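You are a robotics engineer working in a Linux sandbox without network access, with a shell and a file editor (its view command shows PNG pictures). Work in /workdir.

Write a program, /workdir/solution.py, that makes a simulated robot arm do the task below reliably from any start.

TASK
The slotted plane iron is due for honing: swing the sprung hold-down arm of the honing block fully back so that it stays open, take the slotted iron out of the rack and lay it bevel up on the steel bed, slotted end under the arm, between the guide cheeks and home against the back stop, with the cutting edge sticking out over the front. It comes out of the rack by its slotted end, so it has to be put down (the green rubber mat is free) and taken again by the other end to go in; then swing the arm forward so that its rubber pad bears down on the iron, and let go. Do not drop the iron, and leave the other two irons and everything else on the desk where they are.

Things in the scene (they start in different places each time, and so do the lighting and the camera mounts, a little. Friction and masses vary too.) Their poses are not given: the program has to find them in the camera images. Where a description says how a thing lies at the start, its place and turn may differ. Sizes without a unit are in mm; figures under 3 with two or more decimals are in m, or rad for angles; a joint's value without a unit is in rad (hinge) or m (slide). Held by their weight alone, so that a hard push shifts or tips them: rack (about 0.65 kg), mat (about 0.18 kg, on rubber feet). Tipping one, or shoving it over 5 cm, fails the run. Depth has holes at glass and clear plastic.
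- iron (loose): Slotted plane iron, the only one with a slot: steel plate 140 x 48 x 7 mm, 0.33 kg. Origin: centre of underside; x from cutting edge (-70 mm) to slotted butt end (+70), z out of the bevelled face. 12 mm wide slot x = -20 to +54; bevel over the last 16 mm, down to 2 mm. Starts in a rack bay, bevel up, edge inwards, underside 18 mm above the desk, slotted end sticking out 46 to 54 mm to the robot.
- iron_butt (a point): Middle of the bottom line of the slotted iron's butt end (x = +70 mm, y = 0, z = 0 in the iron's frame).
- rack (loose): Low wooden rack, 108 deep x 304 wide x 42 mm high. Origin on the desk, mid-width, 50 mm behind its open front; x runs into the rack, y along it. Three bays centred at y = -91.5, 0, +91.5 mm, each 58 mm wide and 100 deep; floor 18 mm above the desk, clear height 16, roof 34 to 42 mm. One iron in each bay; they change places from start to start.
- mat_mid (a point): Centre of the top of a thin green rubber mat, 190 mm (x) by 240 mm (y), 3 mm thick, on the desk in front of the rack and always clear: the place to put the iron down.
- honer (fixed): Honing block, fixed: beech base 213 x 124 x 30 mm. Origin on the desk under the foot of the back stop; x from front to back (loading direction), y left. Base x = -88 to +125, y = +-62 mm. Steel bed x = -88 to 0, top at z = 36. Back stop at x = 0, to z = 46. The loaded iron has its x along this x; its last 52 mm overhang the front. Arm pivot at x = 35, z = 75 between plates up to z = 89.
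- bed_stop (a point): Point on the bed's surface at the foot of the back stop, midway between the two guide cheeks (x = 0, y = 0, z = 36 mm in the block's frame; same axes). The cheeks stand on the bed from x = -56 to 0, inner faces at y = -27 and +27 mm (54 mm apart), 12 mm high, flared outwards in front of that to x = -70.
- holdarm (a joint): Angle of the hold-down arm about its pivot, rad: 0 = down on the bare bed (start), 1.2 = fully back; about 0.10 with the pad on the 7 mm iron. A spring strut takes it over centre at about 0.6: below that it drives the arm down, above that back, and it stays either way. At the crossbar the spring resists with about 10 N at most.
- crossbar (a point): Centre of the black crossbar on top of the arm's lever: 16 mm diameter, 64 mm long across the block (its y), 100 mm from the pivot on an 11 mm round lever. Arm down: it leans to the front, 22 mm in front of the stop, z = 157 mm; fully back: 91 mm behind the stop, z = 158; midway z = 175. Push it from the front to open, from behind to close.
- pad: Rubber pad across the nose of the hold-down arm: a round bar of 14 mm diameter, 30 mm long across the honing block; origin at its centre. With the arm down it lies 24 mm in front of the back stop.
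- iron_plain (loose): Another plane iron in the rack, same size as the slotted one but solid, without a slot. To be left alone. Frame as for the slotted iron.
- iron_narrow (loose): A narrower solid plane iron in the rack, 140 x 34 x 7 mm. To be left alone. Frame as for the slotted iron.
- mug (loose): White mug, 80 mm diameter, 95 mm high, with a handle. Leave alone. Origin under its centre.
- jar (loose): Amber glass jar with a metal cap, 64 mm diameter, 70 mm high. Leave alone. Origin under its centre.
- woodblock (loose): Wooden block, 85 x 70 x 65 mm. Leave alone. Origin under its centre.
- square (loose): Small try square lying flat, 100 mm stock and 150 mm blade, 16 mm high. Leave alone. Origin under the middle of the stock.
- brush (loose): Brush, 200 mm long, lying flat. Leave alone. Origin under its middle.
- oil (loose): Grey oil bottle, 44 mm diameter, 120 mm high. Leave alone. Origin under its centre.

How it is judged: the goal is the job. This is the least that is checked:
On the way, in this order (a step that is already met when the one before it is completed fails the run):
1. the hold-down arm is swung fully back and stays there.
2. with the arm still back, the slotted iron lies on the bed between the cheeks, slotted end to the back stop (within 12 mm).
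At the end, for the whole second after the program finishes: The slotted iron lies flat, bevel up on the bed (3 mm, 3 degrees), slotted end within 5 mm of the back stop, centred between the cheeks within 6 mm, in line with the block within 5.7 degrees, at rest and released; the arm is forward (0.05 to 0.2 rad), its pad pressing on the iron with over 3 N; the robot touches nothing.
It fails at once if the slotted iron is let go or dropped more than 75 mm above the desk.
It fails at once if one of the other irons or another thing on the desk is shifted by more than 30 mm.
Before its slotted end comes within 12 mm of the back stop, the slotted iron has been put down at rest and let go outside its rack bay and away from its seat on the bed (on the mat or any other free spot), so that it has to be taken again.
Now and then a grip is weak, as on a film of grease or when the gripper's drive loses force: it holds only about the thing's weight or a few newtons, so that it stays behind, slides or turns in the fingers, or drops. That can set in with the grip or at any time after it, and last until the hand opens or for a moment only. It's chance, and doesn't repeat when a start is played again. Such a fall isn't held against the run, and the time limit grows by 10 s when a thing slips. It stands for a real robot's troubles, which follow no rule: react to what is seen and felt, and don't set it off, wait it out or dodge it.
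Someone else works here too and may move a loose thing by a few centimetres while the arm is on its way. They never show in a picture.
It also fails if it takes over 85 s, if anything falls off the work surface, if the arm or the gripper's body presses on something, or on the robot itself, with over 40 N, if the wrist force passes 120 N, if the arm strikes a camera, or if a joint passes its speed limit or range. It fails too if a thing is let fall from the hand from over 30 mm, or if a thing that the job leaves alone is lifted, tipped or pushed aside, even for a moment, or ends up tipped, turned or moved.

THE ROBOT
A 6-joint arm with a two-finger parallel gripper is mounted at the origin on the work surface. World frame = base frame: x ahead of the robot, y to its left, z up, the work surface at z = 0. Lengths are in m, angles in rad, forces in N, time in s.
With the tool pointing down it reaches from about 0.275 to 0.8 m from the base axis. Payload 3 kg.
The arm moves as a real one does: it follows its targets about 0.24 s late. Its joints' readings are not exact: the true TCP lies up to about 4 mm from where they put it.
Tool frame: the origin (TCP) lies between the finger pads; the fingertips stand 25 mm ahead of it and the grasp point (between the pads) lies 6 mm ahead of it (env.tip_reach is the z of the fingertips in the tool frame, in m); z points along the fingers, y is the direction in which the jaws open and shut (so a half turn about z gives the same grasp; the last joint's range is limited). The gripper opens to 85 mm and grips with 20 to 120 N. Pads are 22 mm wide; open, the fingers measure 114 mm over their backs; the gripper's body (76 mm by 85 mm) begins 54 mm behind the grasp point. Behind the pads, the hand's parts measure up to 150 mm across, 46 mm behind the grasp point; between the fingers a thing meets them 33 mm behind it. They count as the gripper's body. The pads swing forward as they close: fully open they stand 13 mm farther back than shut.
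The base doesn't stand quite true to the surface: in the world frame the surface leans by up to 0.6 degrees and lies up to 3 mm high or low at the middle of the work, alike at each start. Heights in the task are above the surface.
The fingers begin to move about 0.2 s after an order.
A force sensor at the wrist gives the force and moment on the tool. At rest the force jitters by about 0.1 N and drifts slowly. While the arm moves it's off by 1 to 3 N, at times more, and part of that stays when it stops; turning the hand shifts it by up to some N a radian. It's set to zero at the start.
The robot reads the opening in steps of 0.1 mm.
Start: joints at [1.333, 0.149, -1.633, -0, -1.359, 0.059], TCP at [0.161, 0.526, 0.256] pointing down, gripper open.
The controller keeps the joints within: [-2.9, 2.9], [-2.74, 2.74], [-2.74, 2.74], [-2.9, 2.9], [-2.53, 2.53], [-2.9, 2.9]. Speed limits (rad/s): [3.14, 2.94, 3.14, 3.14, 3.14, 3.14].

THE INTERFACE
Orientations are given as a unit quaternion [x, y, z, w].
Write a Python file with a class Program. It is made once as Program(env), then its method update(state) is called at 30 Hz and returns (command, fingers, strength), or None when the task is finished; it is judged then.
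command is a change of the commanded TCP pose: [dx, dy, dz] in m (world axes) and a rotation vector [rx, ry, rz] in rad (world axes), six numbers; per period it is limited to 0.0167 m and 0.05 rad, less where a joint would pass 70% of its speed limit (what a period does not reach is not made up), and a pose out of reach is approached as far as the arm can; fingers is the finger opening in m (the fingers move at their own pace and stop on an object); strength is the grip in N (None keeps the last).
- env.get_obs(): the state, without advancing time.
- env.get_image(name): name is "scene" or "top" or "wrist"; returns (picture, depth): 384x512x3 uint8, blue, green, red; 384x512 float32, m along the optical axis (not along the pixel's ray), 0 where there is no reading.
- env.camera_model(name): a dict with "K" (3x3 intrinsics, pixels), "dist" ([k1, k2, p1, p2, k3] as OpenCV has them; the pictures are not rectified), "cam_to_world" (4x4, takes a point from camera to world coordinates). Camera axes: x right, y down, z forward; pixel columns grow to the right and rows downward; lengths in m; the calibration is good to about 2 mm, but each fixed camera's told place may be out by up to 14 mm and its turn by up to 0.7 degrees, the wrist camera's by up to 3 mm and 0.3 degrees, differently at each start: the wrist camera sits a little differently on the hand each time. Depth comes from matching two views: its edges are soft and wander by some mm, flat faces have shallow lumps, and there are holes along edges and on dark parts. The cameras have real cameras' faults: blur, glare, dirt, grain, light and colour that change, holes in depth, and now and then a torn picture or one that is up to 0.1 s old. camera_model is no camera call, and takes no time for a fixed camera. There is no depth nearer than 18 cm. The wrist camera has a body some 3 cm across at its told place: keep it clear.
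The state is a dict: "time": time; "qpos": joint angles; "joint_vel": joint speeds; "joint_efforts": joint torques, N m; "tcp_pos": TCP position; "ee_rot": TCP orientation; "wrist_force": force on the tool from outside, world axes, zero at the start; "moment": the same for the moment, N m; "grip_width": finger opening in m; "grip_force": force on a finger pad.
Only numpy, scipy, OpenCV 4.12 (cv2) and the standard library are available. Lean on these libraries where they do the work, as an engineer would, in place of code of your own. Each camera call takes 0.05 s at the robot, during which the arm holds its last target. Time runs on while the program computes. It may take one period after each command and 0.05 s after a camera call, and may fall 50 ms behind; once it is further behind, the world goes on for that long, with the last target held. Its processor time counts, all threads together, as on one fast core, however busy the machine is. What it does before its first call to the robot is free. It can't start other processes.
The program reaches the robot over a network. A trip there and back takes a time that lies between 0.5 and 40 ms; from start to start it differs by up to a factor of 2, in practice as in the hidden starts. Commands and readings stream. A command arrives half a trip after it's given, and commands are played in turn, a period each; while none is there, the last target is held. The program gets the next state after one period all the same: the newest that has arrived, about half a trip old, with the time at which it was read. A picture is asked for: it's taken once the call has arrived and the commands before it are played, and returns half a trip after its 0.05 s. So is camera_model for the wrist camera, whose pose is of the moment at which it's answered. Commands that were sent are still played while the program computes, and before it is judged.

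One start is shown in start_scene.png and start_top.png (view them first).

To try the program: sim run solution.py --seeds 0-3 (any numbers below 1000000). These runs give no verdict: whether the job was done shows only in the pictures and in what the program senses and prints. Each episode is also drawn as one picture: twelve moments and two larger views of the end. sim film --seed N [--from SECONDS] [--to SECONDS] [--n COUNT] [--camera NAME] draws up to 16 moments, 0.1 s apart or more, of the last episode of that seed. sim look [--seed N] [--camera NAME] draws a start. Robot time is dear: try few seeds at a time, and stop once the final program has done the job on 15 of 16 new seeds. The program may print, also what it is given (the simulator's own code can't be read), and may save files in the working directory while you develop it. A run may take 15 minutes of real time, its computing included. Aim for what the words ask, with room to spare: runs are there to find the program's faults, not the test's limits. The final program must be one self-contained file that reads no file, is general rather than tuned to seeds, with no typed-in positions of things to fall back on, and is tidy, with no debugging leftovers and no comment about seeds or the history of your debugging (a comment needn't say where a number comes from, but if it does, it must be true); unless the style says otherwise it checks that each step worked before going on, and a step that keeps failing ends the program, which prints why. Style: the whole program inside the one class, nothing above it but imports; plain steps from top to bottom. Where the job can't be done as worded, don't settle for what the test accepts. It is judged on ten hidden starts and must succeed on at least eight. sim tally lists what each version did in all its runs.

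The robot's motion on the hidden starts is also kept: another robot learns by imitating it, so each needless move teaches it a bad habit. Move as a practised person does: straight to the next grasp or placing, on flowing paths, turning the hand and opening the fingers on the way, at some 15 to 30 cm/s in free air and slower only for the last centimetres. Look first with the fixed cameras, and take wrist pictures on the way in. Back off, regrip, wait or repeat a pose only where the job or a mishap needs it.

View /workdir/start_scene.png

View /workdir/start_top.png

```bash
cd /workdir; ls -la; sim --help; sim run --help; sim look --help; sim film --help; nproc; python3 -c "import sys,numpy,scipy,cv2;print(sys.version,numpy.__version__,scipy.__version__,cv2.__version__)"
```

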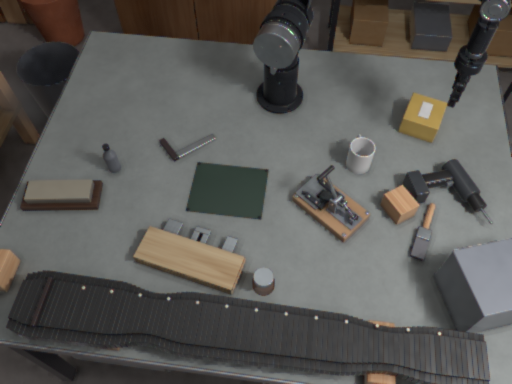

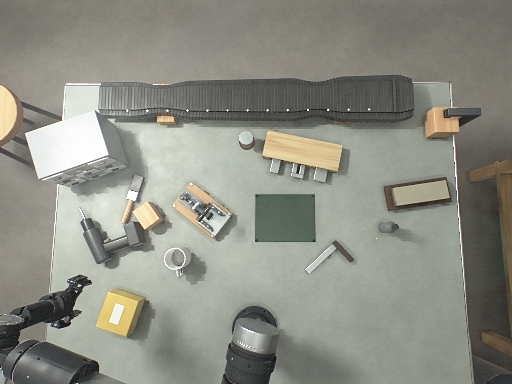

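```text
total 484
drwxr-xr-x  3 agent agent   4096 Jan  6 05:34 .
drwxr-xr-x 23 root  root    4096 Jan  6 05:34 ..
drwxr-xr-x  2 agent agent   4096 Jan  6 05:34 pics
-rw-r--r--  1 agent agent 207622 Jan  1  1970 start_scene.png
-rw-r--r--  1 agent agent 273321 Jan  1  1970 start_top.png
usage: sim [-h] {run,look,film,tally} ...

positional arguments:
  {run,look,film,tally}

options:
  -h, --help            show this help message and exit
usage: sim run [-h] [--seeds SEEDS] [--film] program

positional arguments:
  program

options:
  -h, --help     show this help message and exit
  --seeds SEEDS
  --film
usage: sim look [-h] [--seed SEED] [--camera CAMERA]

options:
  -h, --help       show this help message and exit
  --seed SEED
  --camera CAMERA
usage: sim film [-h] [--seed SEED] [--from START] [--to STOP] [--n N]
                [--camera CAMERA]

options:
  -h, --help       show this help message and exit
  --seed SEED
  --from START
  --to STOP
  --n N
  --camera CAMERA
4
3.13.15 (main, Aug  5 2026, 12:25:43) [GCC 15.3.0] 2.3.5 1.16.1 4.12.0
```

```bash
cd /workdir; mkdir -p data; cat > grab.py <<'E'
import numpy as np, pickle, os, time
class Program:
    def __init__(s, env):
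        s.env=env
    def update(s, st):
        d={'st':st,'tip':s.env.tip_reach}
        for n in ['top','scene','wrist']:
            d[n]=[s.env.get_image(n) for _ in range(2)]
            d[n+'_m']=s.env.camera_model(n)
        k=len(os.listdir('data'))
        pickle.dump(d,open(f'data/s{k}.pkl','wb'))
        print(k,st,s.env.tip_reach,d['top_m'],d['scene_m'],d['wrist_m'], [a for a in dir(s.env) if a[0]!='_'])
        return None
E
sim run grab.py --seeds 0-0; ls data pics
```

```text
seed 0: ran (1.78 s)
  peaks (forces smoothed over 0.04 s; joint_speed as a share of its limit): {'wrist_N': 0.02, 'joint_speed': 0.0}
  printed:
    0 {'time': 0.0, 'qpos': array([ 1.33289959e+00,  1.49601871e-01, -1.63353953e+00,  8.24805093e-05,
           -1.35950528e+00,  5.88906587e-02]), 'joint_vel': array([ 0.00027963, -0.00020484, -0.00083158,  0.00022862,  0.00037762,
           -0.00024622]), 'joint_efforts': array([-4.56605040e-02, -2.50667151e+01,  2.02487941e+01, -7.48571159e-01,
            2.33911496e-02,  1.78280619e-02]), 'tcp_pos': array([0.16076174, 0.52574958, 0.25575441]), 'ee_rot': array([ 8.03886120e-01,  5.94783008e-01, -4.30322070e-04,  3.06912397e-04]), 'wrist_force': array([0., 0., 0.]), 'moment': array([-3.72108151e-05, -5.23568056e-04,  3.16711762e-04]), 'grip_force': 0.0, 'grip_width': 0.085374} 0.025 {'K': array([[317.84,   0.  , 258.06],
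           [  0.  , 317.84, 197.66],
           [  0.  ,   0.  ,   1.  ]]), 'dist': array([0.0292, 0.    , 0.    , 0.    , 0.    ]), 'cam_to_world': array([[-0.0129859 , -0.98978507,  0.14197496,  0.34342489],
           [-0.99986596,  0.01143775, -0.01171505, -0.01855854],
           [ 0.00997151, -0.14210806, -0.98980092,  1.24528745],
           [ 0.        ,  0.        ,  0.        ,  1.        ]])} {'K': array([[489.65333333,   0.        , 255.07333333],
           [  0.        , 489.03466667, 196.748     ],
           [  0.        ,   0.        ,   1.        ]]), 'dist': array([0., 0., 0., 0., 0.]), 'cam_to_world': array([[-0.15767093,  0.84335444, -0.51370532,  1.22805856],
           [ 0.98748577,  0.13645957, -0.07906093,  0.10440414],
           [ 0.00342361, -0.51974231, -0.85431622,  1.35670205],
           [ 0.        ,  0.        ,  0.        ,  1.        ]])} {'K': array([[345.92,   0.  , 256.3 ],
           [  0.  , 345.76, 191.82],
           [  0.  ,   0.  ,   1.  ]]), 'dist': array([-0.028 ,  0.0185,  0.    ,  0.    ,  0.    ]), 'cam_to_world': array([[ 9.55910818e-01, -2.80553098e-01, -8.67436841e-02,
             2.05591997e-01],
           [-2.93656993e-01, -9.13535639e-01, -2.81457292e-01,
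             5.91780020e-01],
           [-2.79731697e-04,  2.94520960e-01, -9.55644979e-01,
             3.73755801e-01],
           [ 0.00000000e+00,  0.00000000e+00,  0.00000000e+00,
             1.00000000e+00]])} ['Unreachable', 'camera_model', 'get_image', 'get_obs', 'tip_reach']
1 run
data:
s0.pkl

pics:
```

```bash
cd /workdir; sim run grab.py --seeds 1-7 | grep -v '^  ' ; ls data pics; cat > v.py <<'E'
import pickle,cv2,numpy as np
ds=[pickle.load(open(f'data/s{k}.pkl','rb')) for k in range(8)]
for n in ['top','scene']:
    im=[d[n][0][0] for d in ds]
    cv2.imwrite(f'/tmp/{n}.png',np.vstack([np.hstack(im[i:i+3]) for i in (0,3)]+[np.hstack(im[6:8]+[ds[0]['wrist'][0][0]])]))
for d in ds: print(d['top_m']['cam_to_world'][:3,3],d['scene_m']['cam_to_world'][:3,3],d['st']['tcp_pos'])
E
python3 v.py
```

View /tmp/top.png

View /tmp/scene.png

```text
seed 1: ran (1.74 s)
seed 2: ran (1.78 s)
seed 3: ran (1.72 s)
seed 4: ran (1.72 s)
seed 5: ran (1.77 s)
seed 6: ran (1.78 s)
seed 7: ran (1.75 s)
7 run
data:
s0.pkl
s1.pkl
s2.pkl
s3.pkl
s4.pkl
s5.pkl
s6.pkl
s7.pkl

pics:
[ 0.34342489 -0.01855854  1.24528745] [1.22805856 0.10440414 1.35670205] [0.16076174 0.52574958 0.25575441]
[ 0.34666827 -0.0078919   1.27336151] [1.24655627 0.10319577 1.33633596] [0.16075859 0.52574946 0.25574885]
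[ 0.31877454 -0.01910294  1.25998224] [1.24329603 0.12590954 1.34263943] [0.16075787 0.52574934 0.25574977]
[0.33457208 0.00841466 1.27404082] [1.24472243 0.11681313 1.33436992] [0.16075589 0.52574881 0.25575054]
[ 0.31607809 -0.0048381   1.25997545] [1.23414581 0.08492682 1.31081126] [0.16076015 0.52574791 0.25574943]
[0.33014836 0.00430561 1.24975993] [1.23814439 0.09710443 1.33927356] [0.16076021 0.52574883 0.25575225]
[ 0.35380726 -0.01962383  1.25801413] [1.23157274 0.10526804 1.34808554] [0.16076184 0.52574572 0.25575233]
[ 0.3108128  -0.01861373  1.24620153] [1.22000673 0.09344477 1.31275671] [0.16076319 0.52574713 0.25574917]
```

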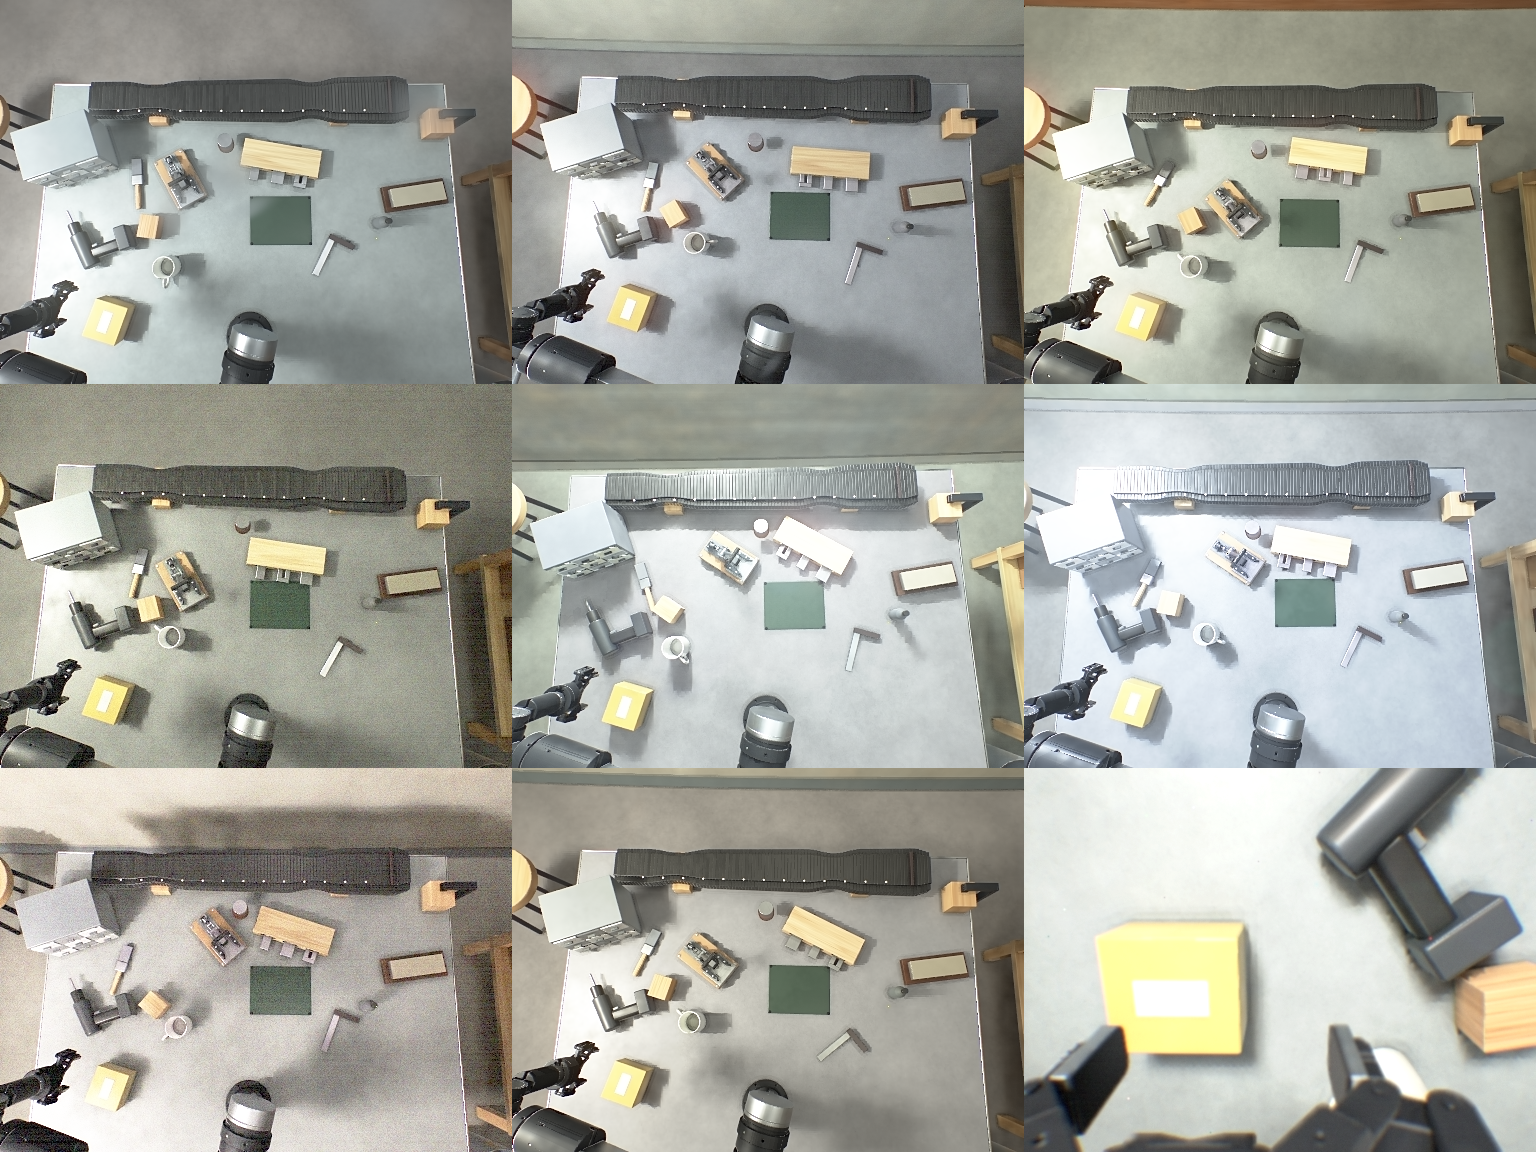

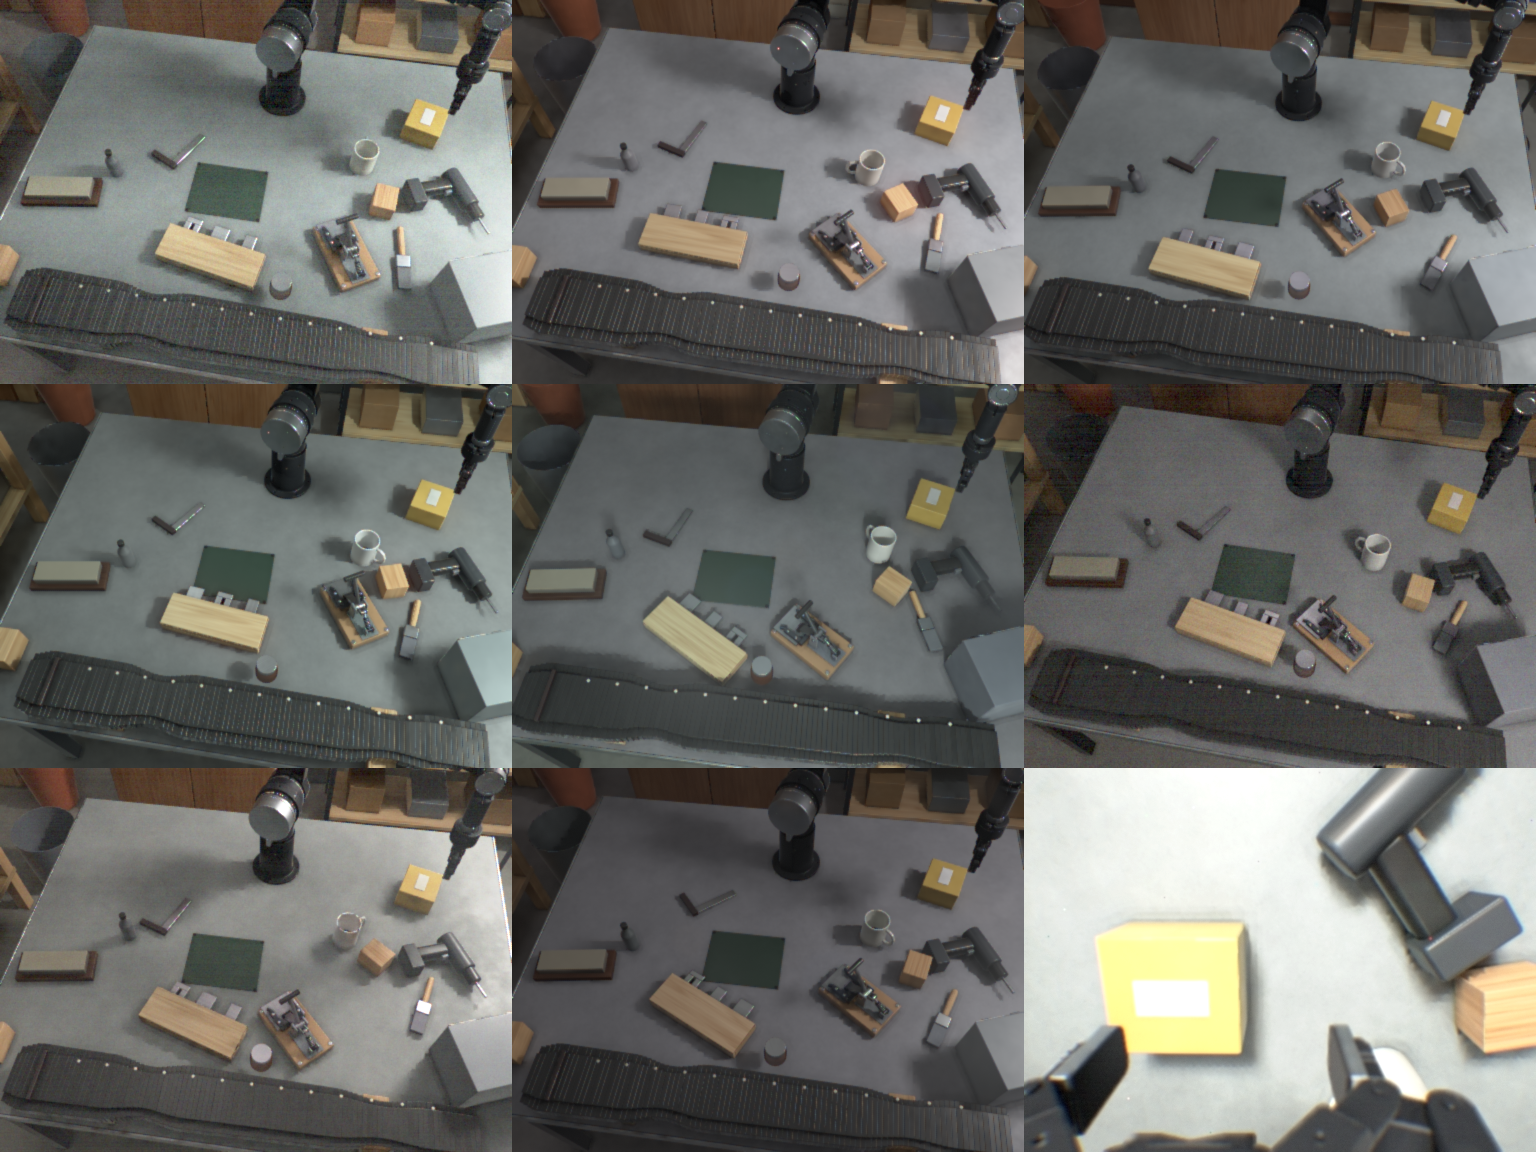

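```bash
cd /workdir; cat > u.py <<'E'
import pickle,cv2,numpy as np
def cloud(dep,m):
    v,u=np.mgrid[:384,:512]
    n=cv2.undistortPoints(np.stack([u,v],-1).reshape(-1,1,2).astype(np.float32),m['K'],m['dist']).reshape(384,512,2)
    p=np.dstack([n,np.ones((384,512))])*dep[...,None]
    T=m['cam_to_world']; P=p@T[:3,:3].T+T[:3,3]; P[dep<=0]=np.nan
    return P
def col(z,lo,hi):
    c=cv2.applyColorMap(np.clip((np.nan_to_num(z)-lo)/(hi-lo)*255,0,255).astype(np.uint8),cv2.COLORMAP_TURBO); c[np.isnan(z)]=0; return c
E
cat > v.py <<'E'
from u import *
ds=[pickle.load(open(f'data/s{k}.pkl','rb')) for k in range(8)]
rows=[]
for k in (0,4,5):
    d=ds[k]
    r=[]
    for n,sl in (('top',np.s_[120:270,140:360]),('scene',np.s_[150:300,150:370])):
        im,dep=d[n][0]; P=cloud(dep,d[n+'_m'])
        r+=[cv2.resize(im[sl],None,fx=2.3,fy=2.3,interpolation=cv2.INTER_CUBIC),cv2.resize(col(P[...,2],-.02,.1)[sl],None,fx=2.3,fy=2.3,interpolation=0)]
    rows.append(np.hstack(r))
cv2.imwrite('/tmp/a.png',np.vstack(rows))
from scipy.spatial.transform import Rotation as R
for d in ds:
    T=np.eye(4);T[:3,:3]=R.from_quat(d['st']['ee_rot']).as_matrix();T[:3,3]=d['st']['tcp_pos']
    print(np.round(np.linalg.inv(T)@d['wrist_m']['cam_to_world'],4)[:3].ravel())
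E
python3 v.py
```

View /tmp/a.png

```text
[-1.200e-03 -9.560e-01 -2.935e-01  7.610e-02  1.000e+00 -1.100e-03
 -6.000e-04  2.360e-02  3.000e-04 -2.935e-01  9.560e-01 -1.181e-01]
[-1.200e-03 -9.560e-01 -2.935e-01  7.610e-02  1.000e+00 -1.100e-03
 -6.000e-04  2.360e-02  3.000e-04 -2.935e-01  9.560e-01 -1.181e-01]
[-1.200e-03 -9.560e-01 -2.935e-01  7.610e-02  1.000e+00 -1.100e-03
 -6.000e-04  2.360e-02  3.000e-04 -2.935e-01  9.560e-01 -1.181e-01]
[-1.200e-03 -9.560e-01 -2.935e-01  7.610e-02  1.000e+00 -1.100e-03
 -6.000e-04  2.360e-02  3.000e-04 -2.935e-01  9.560e-01 -1.181e-01]
[-1.200e-03 -9.560e-01 -2.935e-01  7.610e-02  1.000e+00 -1.100e-03
 -6.000e-04  2.360e-02  3.000e-04 -2.935e-01  9.560e-01 -1.181e-01]
[-1.200e-03 -9.560e-01 -2.935e-01  7.610e-02  1.000e+00 -1.100e-03
 -6.000e-04  2.360e-02  3.000e-04 -2.935e-01  9.560e-01 -1.181e-01]
[-1.200e-03 -9.560e-01 -2.935e-01  7.610e-02  1.000e+00 -1.100e-03
 -6.000e-04  2.360e-02  3.000e-04 -2.935e-01  9.560e-01 -1.181e-01]
[-1.200e-03 -9.560e-01 -2.935e-01  7.610e-02  1.000e+00 -1.100e-03
 -6.000e-04  2.360e-02  3.000e-04 -2.935e-01  9.560e-01 -1.181e-01]
```

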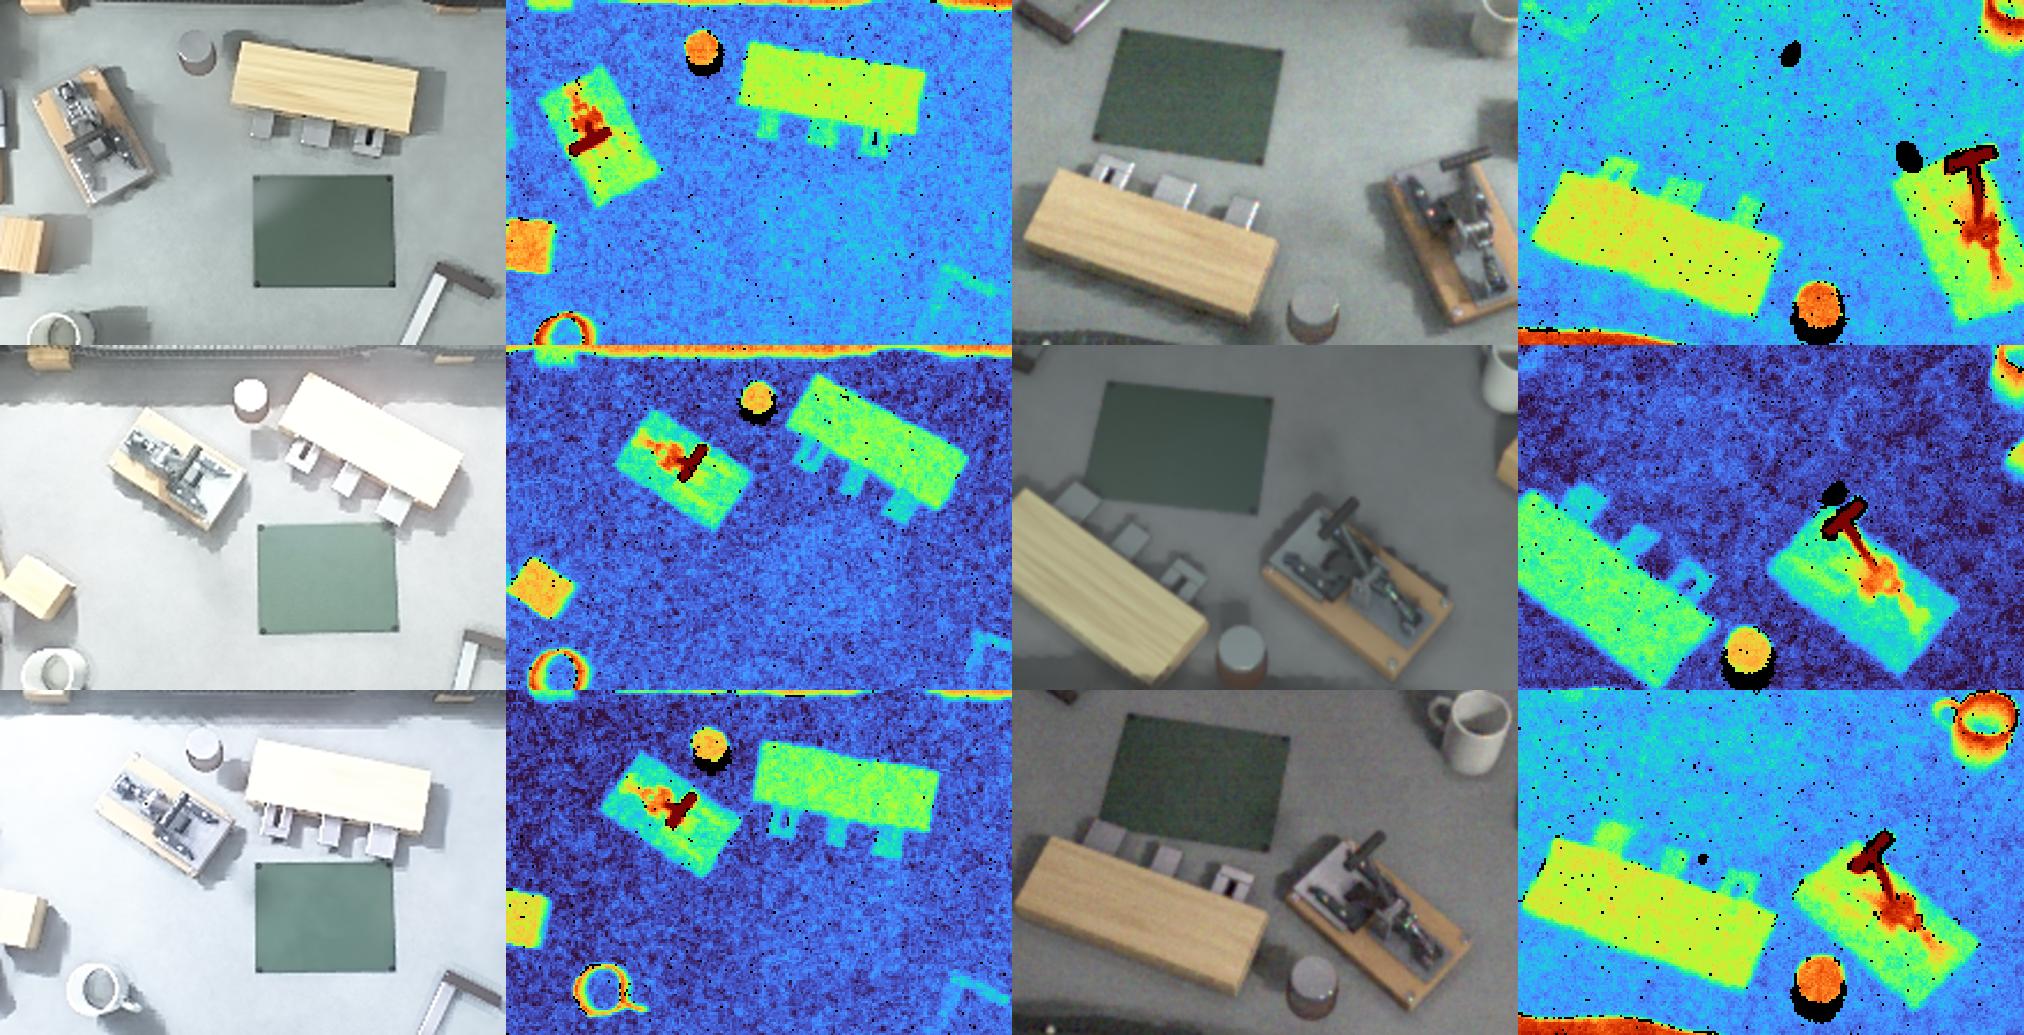

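```bash
cd /workdir; cat > c.py <<'E'
from u import *
import time
def heights(P):
    Q=P[::4,::4].reshape(-1,3); Q=Q[np.isfinite(Q[:,2])]
    Q=Q[(abs(Q[:,2])<.04)&(np.hypot(Q[:,0],Q[:,1])<.8)&(Q[:,0]>.1)]
    A=np.c_[Q[:,:2],np.ones(len(Q))]; c=np.array([0,0,np.median(Q[:,2])])
    for t in (.015,.008,.005,.005):
        k=abs(A@c-Q[:,2])<t; c=np.linalg.lstsq(A[k],Q[k,2],rcond=None)[0]
    return P[...,2]-P[...,0]*c[0]-P[...,1]*c[1]-c[2],c
CELL=.005; X0,Y0=.1,-.6; NX,NY=160,240
def grid(P,h):
    k=np.isfinite(h); i=((P[k][:,0]-X0)/CELL+.5).astype(int); j=((P[k][:,1]-Y0)/CELL+.5).astype(int); hh=h[k]
    k=(i>=0)&(i<NX)&(j>=0)&(j<NY); G=np.zeros((NX,NY),np.float32); np.maximum.at(G,(i[k],j[k]),hh[k]); return cv2.medianBlur(G,3)
HON=[(-.088,.125,-.062,.062,.030),(-.088,0,-.045,.045,.038),(-.02,.06,-.02,.02,.07),(.06,.11,-.008,.008,.06),(-.03,-.014,-.032,.032,.165)]
RACK=[(-.05,.058,-.152,.152,.042)]+[(-.1,-.05,y-.022,y+.022,.025) for y in(-.0915,0,.0915)]
def templ(boxes,yaw,n=36):
    a=np.arange(-n,n+1)*CELL; X,Y=np.meshgrid(a,a,indexing='ij'); x=X*np.cos(yaw)+Y*np.sin(yaw); y=-X*np.sin(yaw)+Y*np.cos(yaw)
    T=np.zeros_like(x,np.float32); M=np.zeros_like(T)
    for x0,x1,y0,y1,z in boxes:
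        T[(x>x0)&(x<x1)&(y>y0)&(y<y1)]=z; M[(x>x0-.015)&(x<x1+.015)&(y>y0-.015)&(y<y1+.015)]=1
    return T,M
def match(G,boxes):
    best=(9,)
    G=np.minimum(G,.09)
    for yaw in np.radians(np.arange(-90,120,5)):
        T,M=templ(boxes,yaw); T=np.minimum(T,.09)
        r=(cv2.matchTemplate(G*G,M,cv2.TM_CCORR)-2*cv2.matchTemplate(G,T,cv2.TM_CCORR)+(T*T).sum())/(T*T).sum()
        v,_,l,_=cv2.minMaxLoc(r)
        if v<best[0]: best=(v,X0+(l[1]+36)*CELL,Y0+(l[0]+36)*CELL,np.degrees(yaw))
    return best
if __name__=='__main__':
  ims=[]
  for k in range(8):
    d=pickle.load(open(f'data/s{k}.pkl','rb'))
    for n in('top','scene'):
        P=cloud(d[n][0][1],d[n+'_m']); h,c=heights(P); G=grid(P,h); t=time.time()
        print(k,n,np.round(match(G,HON),3),np.round(match(G,RACK),3),c.round(4),time.time()-t)
        if n=='top': ims.append(cv2.resize(col(G,0,.13)[::-1,::-1],None,fx=2,fy=2,interpolation=0))
  cv2.imwrite('/tmp/a.png',np.vstack([np.hstack(ims[:4]),np.hstack(ims[4:])]))
E
python3 c.py
```

View /tmp/a.png

```text
0 top [ 0.127  0.585  0.26  30.   ] [  0.054   0.67   -0.125 -10.   ] [-0.0057 -0.0065  0.0047] 0.051456451416015625
0 scene [ 0.154  0.56   0.265 30.   ] [  0.07   0.65  -0.12 -10.  ] [-0.0111  0.0003  0.0133] 0.04888772964477539
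1 top [ 0.135  0.585  0.2   45.   ] [ 0.064  0.635 -0.245 -5.   ] [-0.0049 -0.0163  0.0079] 0.0484158992767334
1 scene [ 0.163  0.585  0.205 45.   ] [ 0.08   0.64  -0.235 -5.   ] [ 0.0004 -0.0123 -0.0073] 0.048685312271118164
2 top [ 0.148  0.46   0.175 40.   ] [  0.066   0.68   -0.19  -10.   ] [-0.0071 -0.0074 -0.0103] 0.04871034622192383
2 scene [ 0.17   0.455  0.165 45.   ] [ 0.085  0.685 -0.19  -5.   ] [-0.0108 -0.0082  0.0135] 0.04855966567993164
3 top [ 0.155  0.51   0.26  30.   ] [ 0.062  0.625 -0.14  -5.   ] [ 0.0008 -0.0061  0.0089] 0.048580169677734375
3 scene [ 0.195  0.49   0.275 30.   ] [ 0.081  0.61  -0.125 -5.   ] [-0.0032  0.0027 -0.0055] 0.04787945747375488
4 top [ 0.145  0.6    0.145 55.   ] [  0.055   0.645  -0.18  -30.   ] [-0.0065  0.0021 -0.0042] 0.04947304725646973
4 scene [ 0.163  0.615  0.125 60.   ] [  0.073   0.665  -0.195 -30.   ] [-0.0005 -0.0025 -0.0117] 0.048894405364990234
5 top [ 0.141  0.595  0.14  55.   ] [  0.065   0.64   -0.145 -10.   ] [-0.0045 -0.0083 -0.0065] 0.048105478286743164
5 scene [ 0.152  0.595  0.13  55.   ] [  0.073   0.645  -0.155 -10.   ] [-0.008  -0.0137  0.0087] 0.04782509803771973
6 top [ 0.143  0.62   0.11  45.   ] [  0.071   0.655  -0.17  -15.   ] [-0.0014 -0.017   0.0037] 0.04729723930358887
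6 scene [ 0.183  0.63   0.115 45.   ] [  0.1     0.67   -0.165 -15.   ] [ 0.0002 -0.0074  0.0012] 0.04732370376586914
7 top [ 0.147  0.515  0.225 55.   ] [  0.06    0.635  -0.21  -25.   ] [ 0.005  -0.0097 -0.0062] 0.048090219497680664
7 scene [ 0.174  0.51   0.235 55.   ] [  0.073   0.625  -0.195 -25.   ] [-0.0099 -0.0049  0.0112] 0.0483856201171875
```

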